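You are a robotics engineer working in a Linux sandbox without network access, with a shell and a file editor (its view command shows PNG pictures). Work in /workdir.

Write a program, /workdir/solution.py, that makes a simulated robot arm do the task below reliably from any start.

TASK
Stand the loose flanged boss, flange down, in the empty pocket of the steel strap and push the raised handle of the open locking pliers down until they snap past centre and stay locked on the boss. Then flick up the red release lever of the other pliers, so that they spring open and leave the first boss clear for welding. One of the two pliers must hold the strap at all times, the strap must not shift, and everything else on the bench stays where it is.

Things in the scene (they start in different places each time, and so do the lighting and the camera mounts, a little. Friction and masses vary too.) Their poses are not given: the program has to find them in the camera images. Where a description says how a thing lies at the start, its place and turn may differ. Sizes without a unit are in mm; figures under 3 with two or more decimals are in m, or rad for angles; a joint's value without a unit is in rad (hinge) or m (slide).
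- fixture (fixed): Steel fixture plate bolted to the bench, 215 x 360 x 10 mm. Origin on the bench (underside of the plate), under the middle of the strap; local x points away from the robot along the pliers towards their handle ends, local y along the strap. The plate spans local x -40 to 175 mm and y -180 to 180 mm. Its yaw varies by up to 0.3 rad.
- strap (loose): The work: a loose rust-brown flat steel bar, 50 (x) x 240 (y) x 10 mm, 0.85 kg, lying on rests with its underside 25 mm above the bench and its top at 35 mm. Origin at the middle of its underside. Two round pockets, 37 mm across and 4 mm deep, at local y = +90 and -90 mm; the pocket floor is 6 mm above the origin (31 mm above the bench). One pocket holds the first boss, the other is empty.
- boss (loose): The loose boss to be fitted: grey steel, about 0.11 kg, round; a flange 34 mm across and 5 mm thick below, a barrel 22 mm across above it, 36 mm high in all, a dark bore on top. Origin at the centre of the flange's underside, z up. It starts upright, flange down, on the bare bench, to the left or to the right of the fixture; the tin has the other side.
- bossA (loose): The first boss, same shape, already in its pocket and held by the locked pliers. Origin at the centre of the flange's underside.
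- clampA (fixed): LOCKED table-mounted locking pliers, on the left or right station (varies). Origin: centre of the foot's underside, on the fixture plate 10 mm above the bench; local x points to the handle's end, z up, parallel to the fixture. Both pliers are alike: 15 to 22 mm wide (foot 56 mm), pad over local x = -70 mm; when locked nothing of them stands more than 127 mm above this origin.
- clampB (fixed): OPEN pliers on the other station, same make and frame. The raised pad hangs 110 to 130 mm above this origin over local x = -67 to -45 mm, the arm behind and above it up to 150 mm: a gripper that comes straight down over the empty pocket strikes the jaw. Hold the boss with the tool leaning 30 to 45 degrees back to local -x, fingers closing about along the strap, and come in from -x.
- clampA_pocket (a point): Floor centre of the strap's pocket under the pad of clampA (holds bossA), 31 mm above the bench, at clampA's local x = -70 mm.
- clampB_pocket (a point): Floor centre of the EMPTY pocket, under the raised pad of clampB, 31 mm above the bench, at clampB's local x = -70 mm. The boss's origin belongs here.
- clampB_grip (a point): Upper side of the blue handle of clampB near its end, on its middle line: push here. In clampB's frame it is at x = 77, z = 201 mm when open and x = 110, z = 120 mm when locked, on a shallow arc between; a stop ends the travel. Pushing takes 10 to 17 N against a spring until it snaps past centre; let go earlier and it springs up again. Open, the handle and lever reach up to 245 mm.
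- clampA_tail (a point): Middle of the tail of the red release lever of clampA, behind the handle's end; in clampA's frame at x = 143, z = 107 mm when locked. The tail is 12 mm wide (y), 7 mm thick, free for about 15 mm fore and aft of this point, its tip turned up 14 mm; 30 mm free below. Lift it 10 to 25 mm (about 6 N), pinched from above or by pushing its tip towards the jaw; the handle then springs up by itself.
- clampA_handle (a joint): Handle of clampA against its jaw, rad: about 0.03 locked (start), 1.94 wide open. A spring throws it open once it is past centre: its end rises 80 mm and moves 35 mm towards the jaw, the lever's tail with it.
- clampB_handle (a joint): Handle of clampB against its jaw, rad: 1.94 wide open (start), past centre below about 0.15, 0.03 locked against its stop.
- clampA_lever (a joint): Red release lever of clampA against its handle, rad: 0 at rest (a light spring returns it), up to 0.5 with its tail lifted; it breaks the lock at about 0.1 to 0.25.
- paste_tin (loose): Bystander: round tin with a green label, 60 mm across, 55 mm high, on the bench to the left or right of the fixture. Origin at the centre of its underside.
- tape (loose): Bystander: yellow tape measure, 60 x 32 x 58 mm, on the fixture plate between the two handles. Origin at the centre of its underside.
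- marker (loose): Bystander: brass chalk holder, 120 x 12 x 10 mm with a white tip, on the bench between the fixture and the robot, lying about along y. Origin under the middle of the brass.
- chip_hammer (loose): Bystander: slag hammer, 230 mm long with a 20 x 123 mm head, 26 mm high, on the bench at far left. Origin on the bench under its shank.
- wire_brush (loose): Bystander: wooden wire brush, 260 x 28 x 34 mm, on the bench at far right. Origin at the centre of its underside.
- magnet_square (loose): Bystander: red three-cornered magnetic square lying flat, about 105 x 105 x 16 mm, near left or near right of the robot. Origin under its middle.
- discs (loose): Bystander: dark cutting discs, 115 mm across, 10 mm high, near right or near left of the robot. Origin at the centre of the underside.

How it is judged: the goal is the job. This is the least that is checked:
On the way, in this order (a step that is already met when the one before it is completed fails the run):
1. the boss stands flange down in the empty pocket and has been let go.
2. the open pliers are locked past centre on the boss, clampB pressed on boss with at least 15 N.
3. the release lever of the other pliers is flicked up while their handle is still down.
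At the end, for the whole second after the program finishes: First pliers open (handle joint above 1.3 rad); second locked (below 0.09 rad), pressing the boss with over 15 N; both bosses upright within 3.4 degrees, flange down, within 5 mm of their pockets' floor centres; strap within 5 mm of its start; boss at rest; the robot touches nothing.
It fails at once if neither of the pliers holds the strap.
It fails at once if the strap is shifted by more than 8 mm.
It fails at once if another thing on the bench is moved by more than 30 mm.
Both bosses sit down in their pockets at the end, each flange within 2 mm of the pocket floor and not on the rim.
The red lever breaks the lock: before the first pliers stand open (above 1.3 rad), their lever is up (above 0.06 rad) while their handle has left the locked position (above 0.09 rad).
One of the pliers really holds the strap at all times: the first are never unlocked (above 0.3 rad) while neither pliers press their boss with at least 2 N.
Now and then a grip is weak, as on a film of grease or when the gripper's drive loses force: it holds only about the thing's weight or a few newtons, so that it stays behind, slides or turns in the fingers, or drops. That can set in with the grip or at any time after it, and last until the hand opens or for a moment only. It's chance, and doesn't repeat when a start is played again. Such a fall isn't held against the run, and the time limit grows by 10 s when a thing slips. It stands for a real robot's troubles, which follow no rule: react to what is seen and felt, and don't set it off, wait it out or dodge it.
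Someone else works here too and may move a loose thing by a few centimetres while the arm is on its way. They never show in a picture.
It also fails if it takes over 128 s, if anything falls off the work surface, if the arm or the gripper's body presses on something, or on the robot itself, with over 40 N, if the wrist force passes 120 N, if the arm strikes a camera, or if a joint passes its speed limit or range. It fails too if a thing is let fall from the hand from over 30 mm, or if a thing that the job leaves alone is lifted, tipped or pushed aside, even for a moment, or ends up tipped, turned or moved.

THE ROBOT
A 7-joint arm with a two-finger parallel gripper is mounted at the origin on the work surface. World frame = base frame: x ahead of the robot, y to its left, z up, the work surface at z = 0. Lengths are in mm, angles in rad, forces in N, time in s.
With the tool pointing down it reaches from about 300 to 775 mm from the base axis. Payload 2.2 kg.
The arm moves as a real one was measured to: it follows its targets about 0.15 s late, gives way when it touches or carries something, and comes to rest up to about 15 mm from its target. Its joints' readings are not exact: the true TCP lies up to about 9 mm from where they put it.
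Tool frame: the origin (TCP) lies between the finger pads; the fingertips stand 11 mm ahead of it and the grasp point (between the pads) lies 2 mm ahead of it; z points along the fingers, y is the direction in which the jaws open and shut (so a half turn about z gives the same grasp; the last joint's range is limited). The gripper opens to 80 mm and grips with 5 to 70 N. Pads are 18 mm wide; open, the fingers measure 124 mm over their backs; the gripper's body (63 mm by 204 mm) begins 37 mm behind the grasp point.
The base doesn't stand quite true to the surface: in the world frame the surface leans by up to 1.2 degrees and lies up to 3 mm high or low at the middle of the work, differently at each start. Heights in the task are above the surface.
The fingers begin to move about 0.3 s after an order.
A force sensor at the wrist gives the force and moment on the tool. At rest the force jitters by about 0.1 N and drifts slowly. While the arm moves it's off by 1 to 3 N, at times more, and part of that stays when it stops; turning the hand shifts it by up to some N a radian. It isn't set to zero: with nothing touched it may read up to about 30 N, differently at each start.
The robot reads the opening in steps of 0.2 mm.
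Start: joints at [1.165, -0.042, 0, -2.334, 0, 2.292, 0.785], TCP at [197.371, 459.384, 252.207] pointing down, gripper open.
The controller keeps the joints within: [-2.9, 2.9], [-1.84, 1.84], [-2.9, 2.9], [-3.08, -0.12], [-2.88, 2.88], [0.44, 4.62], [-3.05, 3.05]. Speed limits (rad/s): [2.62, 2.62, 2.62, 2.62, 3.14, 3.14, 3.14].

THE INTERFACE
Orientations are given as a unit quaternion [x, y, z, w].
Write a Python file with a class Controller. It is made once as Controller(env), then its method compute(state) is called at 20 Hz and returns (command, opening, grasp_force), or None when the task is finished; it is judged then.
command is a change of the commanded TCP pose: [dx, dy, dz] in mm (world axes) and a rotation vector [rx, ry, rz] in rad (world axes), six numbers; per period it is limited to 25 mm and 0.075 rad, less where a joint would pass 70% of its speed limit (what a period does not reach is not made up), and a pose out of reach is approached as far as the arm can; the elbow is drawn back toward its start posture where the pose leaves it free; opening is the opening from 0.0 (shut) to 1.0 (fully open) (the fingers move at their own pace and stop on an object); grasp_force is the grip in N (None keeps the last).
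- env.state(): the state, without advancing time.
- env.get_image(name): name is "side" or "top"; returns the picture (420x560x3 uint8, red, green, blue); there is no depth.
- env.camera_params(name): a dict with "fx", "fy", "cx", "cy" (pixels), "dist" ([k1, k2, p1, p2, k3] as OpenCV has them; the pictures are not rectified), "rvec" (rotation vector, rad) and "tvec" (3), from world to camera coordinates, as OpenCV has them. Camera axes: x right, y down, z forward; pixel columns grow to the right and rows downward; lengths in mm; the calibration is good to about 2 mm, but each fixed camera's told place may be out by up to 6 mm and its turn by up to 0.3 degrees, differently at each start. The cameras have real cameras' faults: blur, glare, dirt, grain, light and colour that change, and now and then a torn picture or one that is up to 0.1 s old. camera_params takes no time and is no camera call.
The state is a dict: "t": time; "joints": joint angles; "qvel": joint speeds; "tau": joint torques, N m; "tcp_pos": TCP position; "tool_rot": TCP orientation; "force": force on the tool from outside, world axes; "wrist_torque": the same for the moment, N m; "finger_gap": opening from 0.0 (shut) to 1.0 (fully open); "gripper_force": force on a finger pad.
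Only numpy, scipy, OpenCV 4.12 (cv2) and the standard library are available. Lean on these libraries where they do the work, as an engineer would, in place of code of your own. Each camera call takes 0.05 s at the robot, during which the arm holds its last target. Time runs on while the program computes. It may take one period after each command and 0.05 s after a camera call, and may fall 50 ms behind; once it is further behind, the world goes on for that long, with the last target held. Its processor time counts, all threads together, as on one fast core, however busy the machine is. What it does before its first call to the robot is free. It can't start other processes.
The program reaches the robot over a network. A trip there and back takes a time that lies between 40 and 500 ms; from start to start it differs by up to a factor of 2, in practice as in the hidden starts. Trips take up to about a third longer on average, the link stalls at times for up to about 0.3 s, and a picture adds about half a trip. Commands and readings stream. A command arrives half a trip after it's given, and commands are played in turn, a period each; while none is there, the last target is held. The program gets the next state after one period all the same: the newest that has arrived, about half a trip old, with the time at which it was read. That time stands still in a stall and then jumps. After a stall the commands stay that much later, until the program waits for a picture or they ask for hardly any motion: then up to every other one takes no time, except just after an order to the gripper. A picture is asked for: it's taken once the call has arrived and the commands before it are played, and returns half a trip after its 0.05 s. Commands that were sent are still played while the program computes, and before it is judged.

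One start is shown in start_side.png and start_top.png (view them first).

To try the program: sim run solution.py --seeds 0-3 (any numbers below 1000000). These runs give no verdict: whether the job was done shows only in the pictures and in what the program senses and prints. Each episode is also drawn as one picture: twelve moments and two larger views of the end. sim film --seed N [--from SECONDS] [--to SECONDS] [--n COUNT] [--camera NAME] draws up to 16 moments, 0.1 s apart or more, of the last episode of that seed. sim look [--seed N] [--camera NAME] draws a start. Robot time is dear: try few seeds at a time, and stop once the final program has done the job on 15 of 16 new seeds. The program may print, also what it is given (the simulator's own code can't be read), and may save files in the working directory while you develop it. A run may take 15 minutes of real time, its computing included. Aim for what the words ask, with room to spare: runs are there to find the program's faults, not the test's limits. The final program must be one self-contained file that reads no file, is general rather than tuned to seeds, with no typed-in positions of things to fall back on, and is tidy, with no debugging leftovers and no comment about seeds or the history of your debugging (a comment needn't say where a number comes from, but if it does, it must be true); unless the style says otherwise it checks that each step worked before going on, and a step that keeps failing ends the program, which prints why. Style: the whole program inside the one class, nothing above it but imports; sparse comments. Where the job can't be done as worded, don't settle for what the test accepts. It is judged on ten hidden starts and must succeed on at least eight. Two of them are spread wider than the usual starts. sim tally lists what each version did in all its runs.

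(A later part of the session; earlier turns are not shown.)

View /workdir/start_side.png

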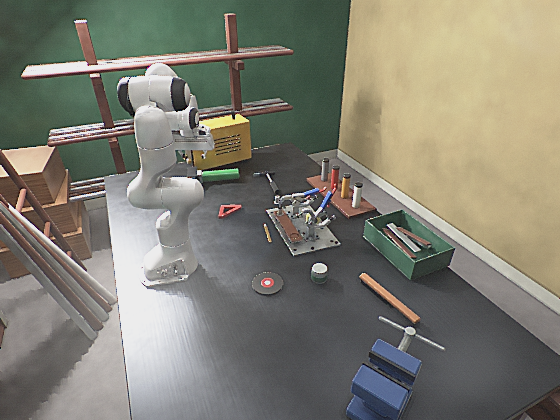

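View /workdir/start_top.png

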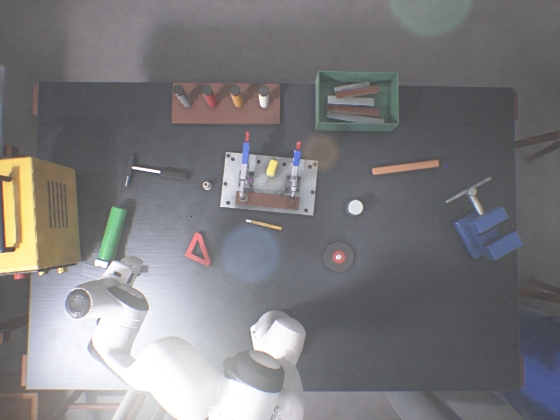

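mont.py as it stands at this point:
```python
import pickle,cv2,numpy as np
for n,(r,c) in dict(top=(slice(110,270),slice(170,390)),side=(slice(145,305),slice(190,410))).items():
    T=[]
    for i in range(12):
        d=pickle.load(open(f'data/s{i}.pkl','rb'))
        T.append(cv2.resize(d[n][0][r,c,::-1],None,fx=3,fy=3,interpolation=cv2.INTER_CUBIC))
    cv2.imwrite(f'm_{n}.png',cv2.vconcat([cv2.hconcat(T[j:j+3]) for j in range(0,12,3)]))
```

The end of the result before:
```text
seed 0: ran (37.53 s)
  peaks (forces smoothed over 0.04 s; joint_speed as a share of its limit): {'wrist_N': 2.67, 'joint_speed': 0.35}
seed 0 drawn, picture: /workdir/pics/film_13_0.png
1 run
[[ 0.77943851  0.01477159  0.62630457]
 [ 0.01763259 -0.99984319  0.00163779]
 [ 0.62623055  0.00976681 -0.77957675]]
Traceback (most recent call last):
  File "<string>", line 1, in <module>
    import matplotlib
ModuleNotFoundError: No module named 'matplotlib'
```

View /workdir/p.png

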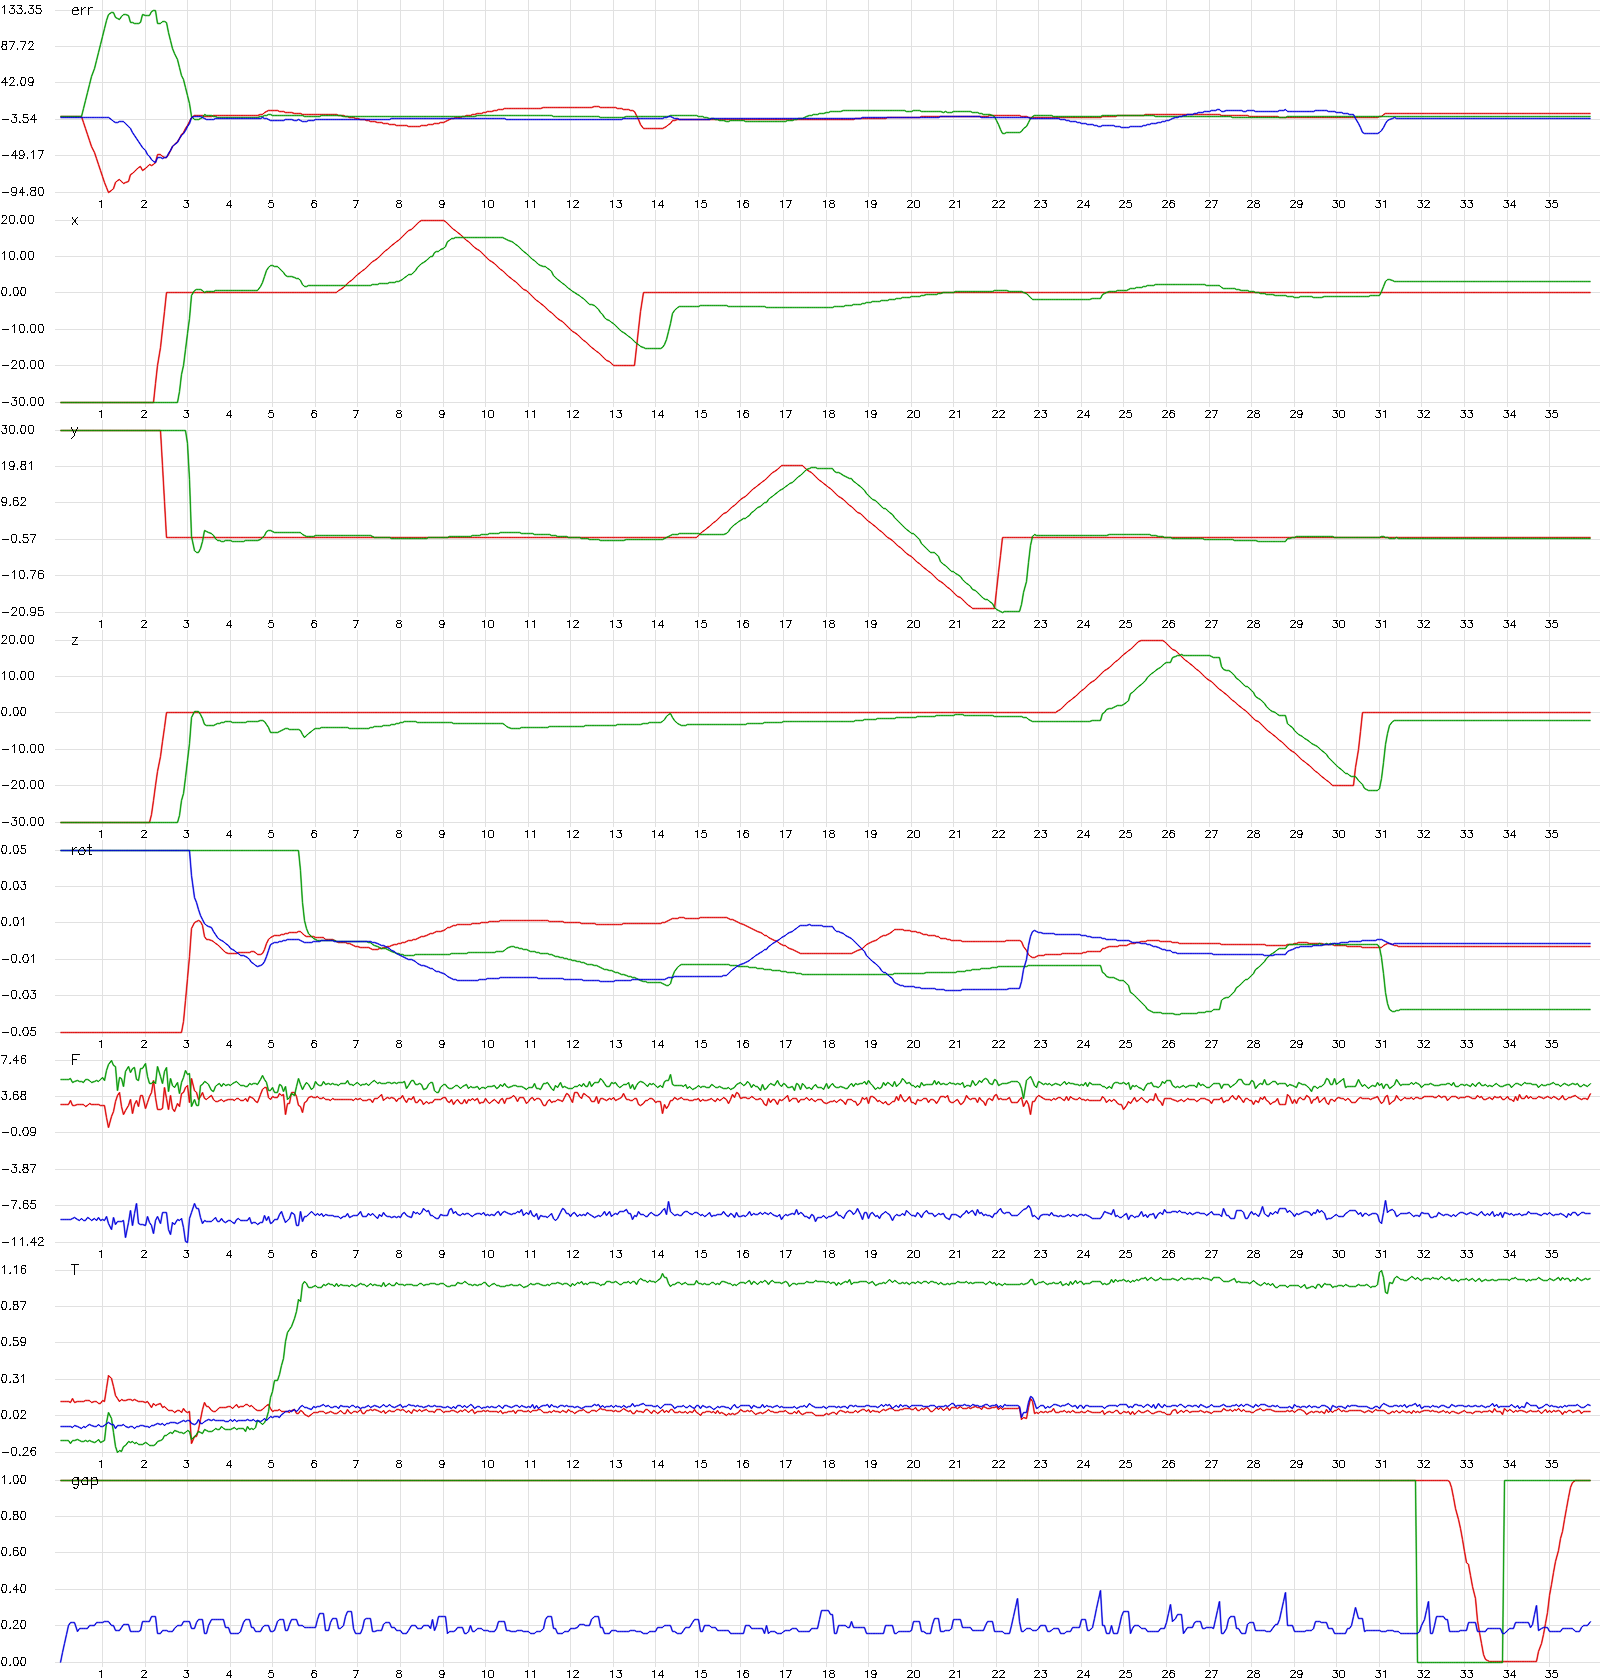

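```bash
cd /workdir; cat > vis.py <<'E'
import cv2
import numpy as np
from scipy.optimize import least_squares, minimize
from scipy.spatial.transform import Rotation
class V:
    def __init__(self,cam):
        self.cam={}
        for name,c in cam.items():
            K=np.array([[c['fx'],0,c['cx']],[0,c['fy'],c['cy']],[0,0,1.]])
            self.cam[name]=(np.array(c['rvec'],float),np.array(c['tvec'],float),K,np.array(c['dist'],float))
    def eye(self,name='top'):
        rvec,tvec=self.cam[name][:2]
        return -Rotation.from_rotvec(rvec).inv().apply(tvec)
    def rectify(self, image, origin, yaw, xs, ys, step, name='top'):
        """Resample a level patch: rows run along local x, columns along local y."""
        rvec, tvec, K, dist = self.cam[name]
        turn = Rotation.from_euler('z', yaw).as_matrix()
        view = cv2.Rodrigues(rvec)[0]
        corner = origin + turn @ [xs[0], ys[0], 0]
        H = np.c_[view @ turn[:, 1] * step, view @ turn[:, 0] * step, view @ corner + tvec]
        size = round((ys[1] - ys[0]) / step) + 1, round((xs[1] - xs[0]) / step) + 1
        u, v = cv2.initUndistortRectifyMap(K, dist, np.linalg.inv(H), np.eye(3), size, cv2.CV_32FC1)
        return cv2.remap(image, u, v, cv2.INTER_CUBIC, borderMode=cv2.BORDER_REPLICATE)
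    def find_fixture(self,image):
        red=image[...,0]-(image[...,1]+image[...,2])/2
        blue=image[...,2]-(image[...,1]+image[...,0])/2
        grey=image@np.float32([.3,.59,.11])
        f=np.dstack([np.clip(red-cv2.blur(red,(61,61)),-5,25),np.clip(blue-cv2.blur(blue,(31,31)),0,40),grey])
        step=5;c=np.array([520.,0,25]);best=(-np.inf,)
        for yaw in np.arange(-.66,.67,.04):
            v=self.rectify(f,c,yaw,(-400,500),(-550,550),step)
            I=cv2.integral(v)
            def box(ch,x0,x1,y0,y1):
                a,b,l,r=(x0+170)//step,(x1+170)//step,(y0+250)//step,(y1+250)//step
                J=lambda i,j:I[i:i+93,j:j+121,ch]
                return (J(b,r)-J(a,r)-J(b,l)+J(a,l))/((b-a)*(r-l))
            strap=box(0,-25,25,-120,120)-np.maximum(box(0,-55,-30,-120,120),box(0,30,55,-120,120))
            handles=np.minimum(box(1,130,230,70,130),box(1,130,230,-130,-70))
            rim=(box(2,-35,170,160,180)-box(2,-35,170,180,200)+box(2,-35,170,-180,-160)-box(2,-35,170,-200,-180))/2
            s=strap+3*np.minimum(handles,4)+10*np.tanh(rim/60)
            i,j=np.unravel_index(s.argmax(),s.shape)
            if s[i,j]>best[0]: best=(s[i,j],c+Rotation.from_euler('z',yaw).apply([i*step-232.5,j*step-302.5,-25]),yaw)
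        sc,o,yaw=best
        for reach in (14,7,5):
            rows=[];rhs=[]
            v=self.rectify(grey,o+[0,0,10],yaw,(-60,195),(-200,200),1)
            for axis,at,sign,spans in ((0,-40,1,[*range(-170,-130,10),*range(130,170,10)]),(0,175,-1,[*range(-170,-130,10),*range(-50,50,10),*range(130,170,10)]),(1,-180,1,range(-30,165,10)),(1,180,-1,range(-30,165,10))):
                w=v if axis==0 else v.T
                a0,b0=(60,200) if axis==0 else (200,60)
                for b in spans:
                    g=sign*np.gradient(w[at+a0-reach-4:at+a0+reach+5,b+b0:b+b0+11].mean(1))
                    k=4+g[4:-4].argmax(); wt=np.maximum(g[k-4:k+5]-.3*g[k],1e-6)
                    rhs.append(k-reach-4+wt@np.arange(-4,5)/wt.sum())
                    rows.append([1,0,-(b+5),at] if axis==0 else [0,1,b+5,at])
            A,b=np.array(rows,float),np.array(rhs)
            fit=least_squares(lambda p:A@p-b,np.zeros(4),lambda p:A,loss='soft_l1',f_scale=.5,x_scale=[1,1,.01,.01])
            o=o+Rotation.from_euler('z',yaw).apply([*fit.x[:2],0]);yaw+=fit.x[2]
        return o,yaw,sc,fit.x[3],np.median(abs(fit.fun)),o-best[1]
if __name__=='__main__':
    import pickle,time
    np.set_printoptions(precision=3,suppress=True)
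    T=[];P=[];res={}
    for i in range(12):
        d=pickle.load(open(f'data/s{i}.pkl','rb'));v=V(d['cam'])
        im=np.median(np.float32(d['top']),0);t=time.process_time()
        r=v.find_fixture(im);print(i,*[np.round(x,3) for x in r],round(time.process_time()-t,2));res[i]=r
        T.append(v.rectify(im,r[0]+[0,0,35],r[1],(-50,50),(-140,140),.4)[::-1,::-1,::-1].copy())
        for y in(-90,90): cv2.circle(T[-1],(int((y+140)/.4),125),int(18.5/.4)+10,(0,255,0))
        cv2.rectangle(T[-1],(50,62),(650,188),(0,255,0))
        P.append(v.rectify(im,r[0]+[0,0,120],r[1],(0,260),(-140,140),1)[::-1,::-1,::-1])
    pickle.dump(res,open('data/fix.pkl','wb'))
    cv2.imwrite('z.png',cv2.vconcat([cv2.hconcat(T[j:j+2]) for j in range(0,12,2)]).clip(0,255).astype('u1'))
    cv2.imwrite('z2.png',cv2.vconcat([cv2.hconcat(P[j:j+4]) for j in range(0,12,4)]).clip(0,255).astype('u1'))
E
python3 vis.py
```

View /workdir/z.png

```text
0 [ 435.223 -115.231    0.   ] -0.38 46.79 -0.001 0.14 [ 1.05  -1.449  0.   ] 0.41
1 [453.076 157.254   0.   ] 0.397 47.754 -0.002 0.242 [-0.907  3.292  0.   ] 0.18
2 [478.537 -40.874   0.   ] 0.133 48.261 0.004 0.444 [ 1.037 -2.064  0.   ] 0.16
3 [509.98   49.375   0.   ] -0.179 47.559 0.001 0.365 [-1.307 -0.49   0.   ] 0.16
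4 [467.883 -39.552   0.   ] -0.222 48.028 -0.003 0.276 [-0.275 -2.472  0.   ] 0.15
5 [501.196 103.559  -0.   ] 0.439 46.659 -0.002 0.349 [-0.16   3.985  0.   ] 0.15
6 [462.634 -89.292   0.   ] -0.148 46.247 0.001 0.292 [-1.677  1.324  0.   ] 0.14
7 [504.853  14.296   0.   ] -0.216 48.458 0.001 0.252 [-0.797 -1.722  0.   ] 0.15
8 [475.375   6.003   0.   ] 0.014 48.56 0.001 0.35 [-1.983 -0.646  0.   ] 0.16
9 [ 447.944 -104.073    0.   ] -0.348 49.433 0.003 0.284 [-0.564  0.576  0.   ] 0.19
10 [490.365 -96.51    0.   ] -0.48 47.653 -0.005 0.174 [-2.636 -0.159  0.   ] 0.17
11 [407.96  -71.364   0.   ] -0.128 46.131 0.006 0.365 [1.667 0.977 0.   ] 0.19
```

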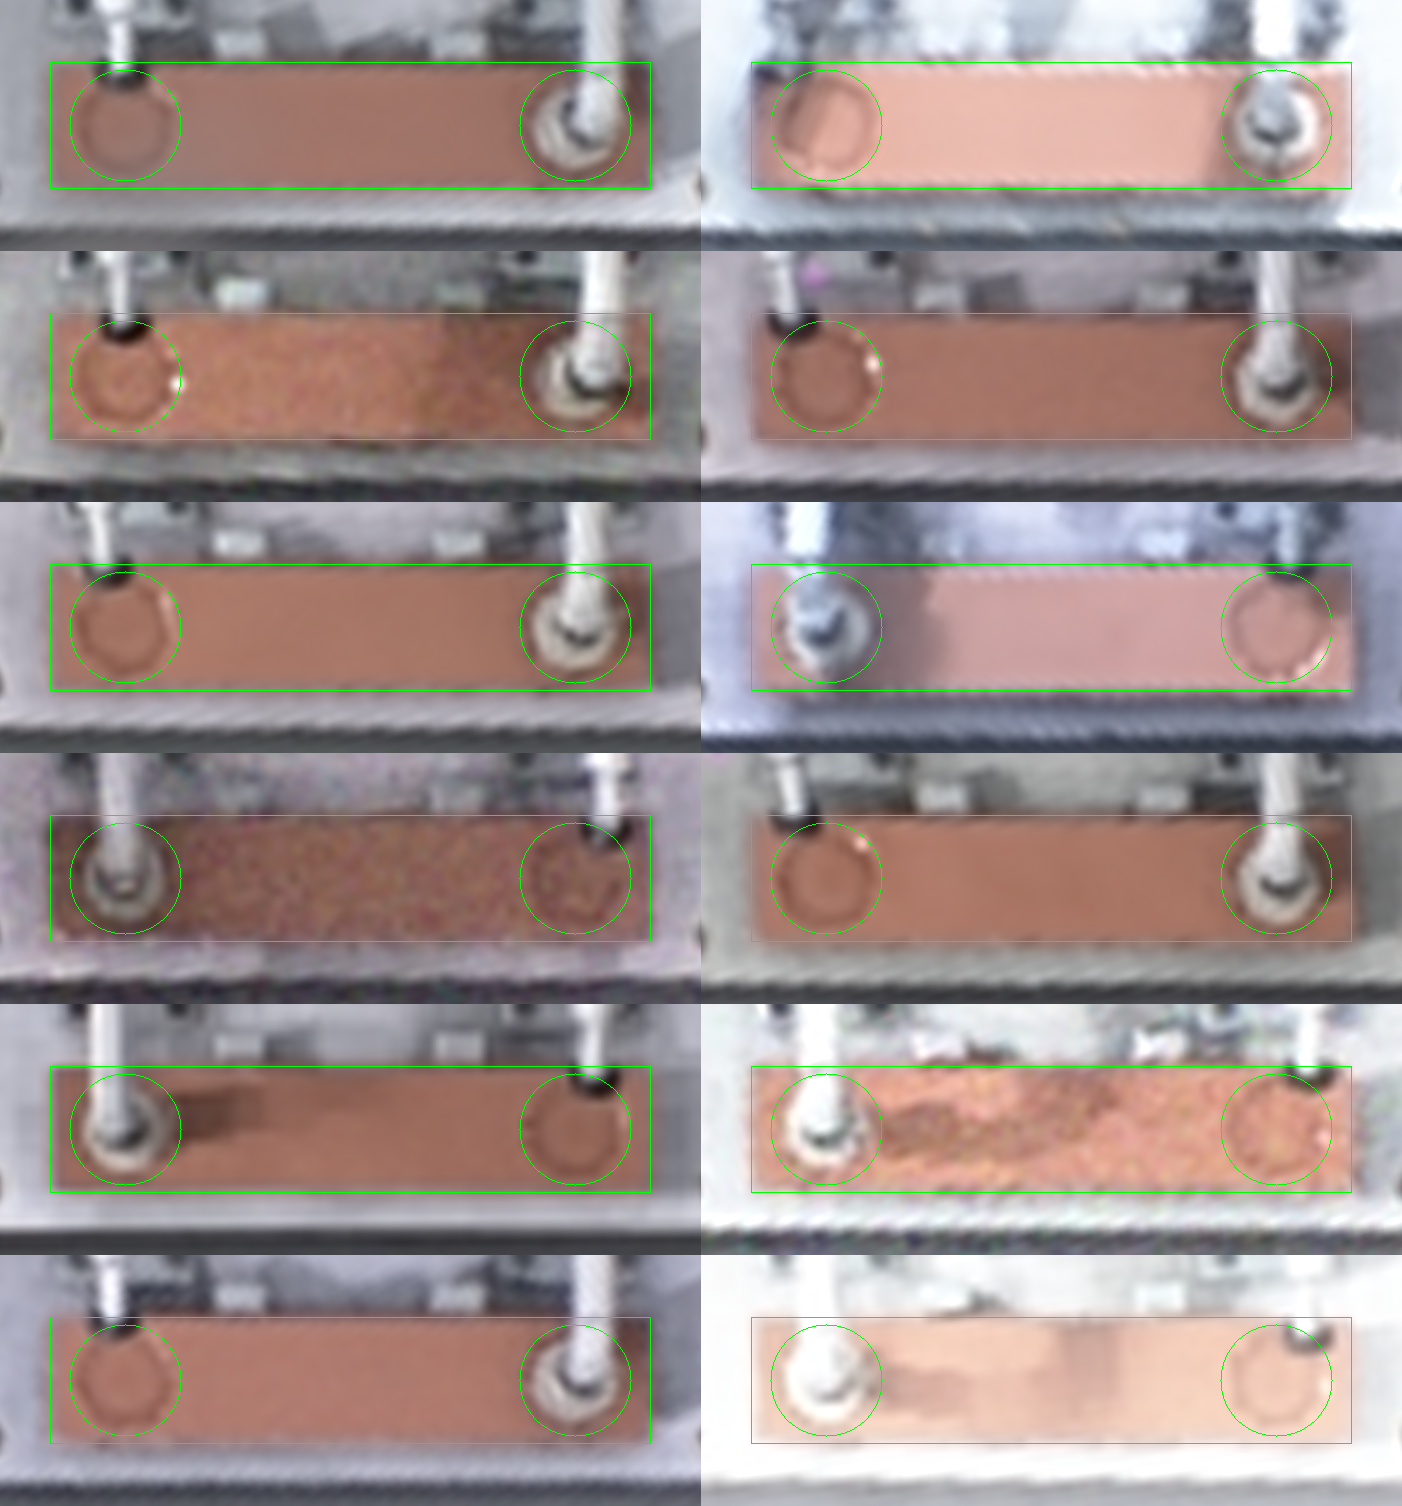

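```bash
cd /workdir; cat > vis2.py <<'E'
from vis import *
class W(V):
    def boss_parts(self, x, y, slant, blur=1.3):
        """Soft masks of flange, barrel side, top face and bore, as seen in the plane of the flange."""
        def disc(height, radius):
            r = np.hypot(x - slant[0] * height, y - slant[1] * height)
            return 0.5 - 0.5 * np.tanh((r - radius) / (2 * blur))
        top, bore = disc(31, 11), disc(31, self.BORE)
        barrel = np.max([disc(h, 11) for h in (0, 10, 20, 31)], axis=0)
        return np.stack([disc(0, 17) * (1 - barrel), barrel - top, top - bore, bore], axis=-1)
    BORE=6
    def fit_boss(self,grey,guess):
        level=guess+[0,0,5];eye=self.eye();slant=(level-eye)[:2]/(eye-level)[2]
        patch=self.rectify(grey,level,0,(-30,30),(-30,30),2)
        x,y=np.mgrid[-30:31:2,-30:31:2];m=np.hypot(x,y)<28;x,y,b=x[m],y[m],patch[m]
        ground=np.c_[np.ones_like(x),x,y]
        def solve(p):
            A=np.c_[self.boss_parts(x-p[0],y-p[1],slant),ground]
            c=np.linalg.solve(A.T@A+np.diag([.01,.3,.01,.01,0,0,0]),A.T@b)
            return A@c-b,c
        f=least_squares(lambda p:solve(p)[0],[0.,0.],xtol=1e-3,ftol=1e-4,max_nfev=15)
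        r,c=solve(f.x)
        flat=b-ground@np.linalg.lstsq(ground,b,rcond=None)[0]
        return guess+[*f.x,0],1-r@r/(flat@flat+1),c[:4]
    def find_boss(self,image,o,yaw):
        grey=image@np.float32([.3,.59,.11]);step=3;out=[]
        eye=self.eye()
        x,y=np.mgrid[-30:31:step,-30:31:step]
        for y0 in range(-540,540,120):
            v=self.rectify(grey,np.array([0,0,5.]),0,(240,780),(y0-30,y0+150),step)
            slant=(np.array([500,y0+60])-eye[:2])/eye[2]
            t=np.float32(self.boss_parts(x,y,slant)@[1,.4,1.2,-.1])
            s=cv2.matchTemplate(v,t,cv2.TM_CCOEFF_NORMED)
            for i,j in np.argwhere((s>.4)&(s==cv2.dilate(s,np.ones((9,9))))):
                p=np.array([270.+i*step,y0+j*step,0]);l=Rotation.from_euler('z',-yaw).apply(p-o)
                if not(-50<l[0]<260 and abs(l[1])<190): out.append((s[i,j],p,l))
        out.sort(key=lambda a:-a[0])
        return [(s,*self.fit_boss(grey,p),l) for s,p,l in out[:3]]
if __name__=='__main__':
    import pickle,time
    np.set_printoptions(precision=2,suppress=True,linewidth=200)
    res=pickle.load(open('data/fix.pkl','rb'));T=[]
    for i in range(12):
        d=pickle.load(open(f'data/s{i}.pkl','rb'));v=W(d['cam'])
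        im=np.float32(d['top'][0]);t=time.process_time()
        r=v.find_boss(im,*res[i][:2]);print(i,round(time.process_time()-t,2))
        for a in r: print('  ',*[np.round(x,2) for x in a])
        print('   rep',[v.fit_boss(np.float32(k)@np.float32([.3,.59,.11]),r[0][1])[0][:2]-r[0][1][:2] for k in d['top']])
        T.append(v.rectify(im,r[0][1]+[0,0,5],0,(-40,40),(-40,40),.3)[::-1,::-1,::-1].copy());cv2.circle(T[-1],(134,134),57,(0,255,0))
    cv2.imwrite('z.png',cv2.vconcat([cv2.hconcat(T[j:j+4]) for j in range(0,12,4)]).clip(0,255).astype('u1'))
E
python3 vis2.py
```

View /workdir/z.png

View /workdir/z2.png

```text
0 0.17
   0.69 [309.9  265.99   0.  ] 0.8 [ -4.62  86.16  40.16 120.47] [-258.59  314.71    0.  ]
   0.68 [ 615.24 -367.5     0.  ] 0.66 [33.25 96.66 59.25 59.99] [ 266.18 -173.31    0.  ]
   0.59 [379.97 368.12   0.  ] 0.8 [ 31.92 -11.72  69.79 -19.35] [-232.96  428.35    0.  ]
   rep [array([ 0.66, -4.16]), array([ 0.68, -4.27]), array([ 0.58, -3.75])]
1 0.12
   0.88 [ 513.19 -265.37    0.  ] 0.9 [109.86  56.43 163.18   8.95] [-108.92 -414.39    0.  ]
   0.73 [287.83 322.28   0.  ] 0.89 [ 27.17  16.87 105.51  97.83] [-82.6  222.01   0.  ]
   0.64 [ 597.37 -393.82    0.  ] 0.63 [ 58.99 131.83 105.56  85.25] [ -79.79 -569.77    0.  ]
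   rep [array([ 0.  , -0.09]), array([ 0.  , -0.08]), array([ 0.01, -0.08])]
2 0.1
   0.85 [460.35 229.11   0.  ] 0.91 [100.91  37.75 173.42   4.02] [ 16.78 272.06   0.  ]
   0.67 [ 649.39 -391.96    0.  ] 0.63 [ 65.58 122.16  57.2   79.19] [ 120.34 -377.48    0.  ]
   0.66 [ 266.22 -193.33    0.  ] 0.85 [ 29.49  10.91 100.32 126.32] [-227.58 -128.      0.  ]
   rep [array([-0.07,  0.05]), array([-0.01,  0.09]), array([0.12, 0.09])]
3 0.07
   0.93 [ 511.2  -252.55    0.  ] 0.96 [ 93.6   95.77 122.3    8.69] [  53.71 -296.55    0.  ]
   0.66 [ 311.62 -225.76    0.  ] 0.87 [ 28.27   1.48  75.44 117.71] [-142.44 -307.68    0.  ]
   0.61 [ 639.63 -407.1     0.  ] 0.54 [50.58 68.96 17.7  47.88] [ 208.98 -430.02    0.  ]
   rep [array([-0.06,  0.  ]), array([-0.06, -0.02]), array([-0.05,  0.  ])]
4 0.11
   0.72 [532.26 310.11   0.  ] 0.82 [ 83.93  -5.8  134.94 -11.56] [-15.23 353.89  -0.  ]
   0.7 [ 274.4  -213.71    0.  ] 0.83 [ 48.48  25.96  65.37 115.29] [-151.22 -215.05   -0.  ]
   0.66 [725.95 170.65   0.  ] 0.61 [4.97 6.17 2.61 3.71] [205.38 262.25  -0.  ]
   rep [array([-0.05, -0.01]), array([-0.06, -0.03]), array([-0.06, -0.02])]
5 0.1
   0.89 [ 386.54 -312.67    0.  ] 0.92 [116.29  95.01 150.49  18.38] [-282.86 -326.21    0.  ]
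   0.72 [303.27 237.16   0.  ] 0.74 [ 41.55  30.89  44.42 115.86] [-120.04  210.51    0.  ]
   0.7 [ 667.46 -128.7     0.  ] 0.66 [2.04 3.77 3.86 2.44] [  55.63 -283.13    0.  ]
   rep [array([-0.11,  0.04]), array([-0.11,  0.04]), array([-0.11,  0.04])]
6 0.08
   0.92 [484.19 374.59   0.  ] 0.93 [142.32  25.51 192.58  28.16] [-48.1  462.24  -0.  ]
   0.68 [294.05 266.85   0.  ] 0.82 [-12.77 103.2   61.25 126.51] [-223.02  333.13   -0.  ]
   0.67 [ 608.05 -420.99    0.  ] 0.73 [ 47.53 148.39  88.69  78.49] [ 197.24 -311.1    -0.  ]
   rep [array([-0.02,  0.02]), array([-0.12,  0.02]), array([-0.12,  0.03])]
7 0.2
   0.79 [502.51 249.95   0.  ] 0.87 [ 84.24  25.53 164.26   0.86] [-54.6  231.38  -0.  ]
   0.71 [353.13 194.63   0.  ] 0.73 [ 10.95 116.62  39.77 114.36] [-186.65  147.19   -0.  ]
   0.67 [ 622.75 -367.53    0.  ] 0.66 [ 34.98 102.58  48.51  60.15] [ 199.   -351.88   -0.  ]
   rep [array([-0.07,  0.05]), array([-0.07,  0.04]), array([-0.07,  0.05])]
8 0.22
   0.88 [454.95 235.12   0.  ] 0.93 [100.3   26.94 163.07  13.46] [-16.19 228.25   0.  ]
   0.69 [ 314.39 -264.66    0.  ] 0.78 [  6.28 100.05  58.54 102.16] [-161.18 -270.78    0.  ]
   0.68 [ 598.51 -355.84    0.  ] 0.64 [ 49.86 103.84  49.48  65.02] [ 116.49 -367.67    0.  ]
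   rep [array([ 0.05, -0.04]), array([ 0.03, -0.04]), array([ 0.02, -0.05])]
9 0.09
   0.68 [ 617.05 -391.3     0.  ] 0.63 [ 56.21 132.39  70.46  75.11] [ 259.34 -216.52    0.  ]
   0.57 [463.4  352.49   0.  ] 0.62 [ 69.65 -20.22 118.38 -11.37] [-140.04  436.48    0.  ]
   0.54 [ 610.   -540.61    0.  ] 0.55 [ 92.61 107.04 148.9  141.16] [ 299.7  -345.49    0.  ]
   rep [array([-0.02, -4.02]), array([ 0.81, -4.74]), array([ 1.01, -3.36])]
10 0.13
   0.69 [308.91 237.46   0.  ] 0.76 [ -3.   123.44  47.41 115.8 ] [-317.59  217.48    0.  ]
   0.58 [ 593.25 -430.6     0.  ] 0.57 [ 74.7   87.19 126.26 114.2 ] [ 241.24 -239.14    0.  ]
   0.58 [ 593.25 -406.01    0.  ] 0.59 [ 69.64  79.79 115.72  98.75] [ 230.16 -217.85    0.  ]
   rep [array([ 2.31, -6.54]), array([ 2.3 , -6.53]), array([ 2.26, -6.53])]
11 0.13
   0.77 [414.37 242.63   0.  ] 0.88 [61.17 16.3  93.92 -1.74] [-34.22 312.55  -0.  ]
   0.73 [ 278.59 -290.11    0.  ] 0.88 [20.37 33.68 80.73 72.93] [-105.37 -238.07   -0.  ]
   0.71 [ 277.33 -295.03    0.  ] 0.84 [ 9.01 74.11 54.18 76.87] [-104.6  -244.02   -0.  ]
   rep [array([-0.02,  0.02]), array([-0.  ,  0.14]), array([0.09, 0.15])]
```

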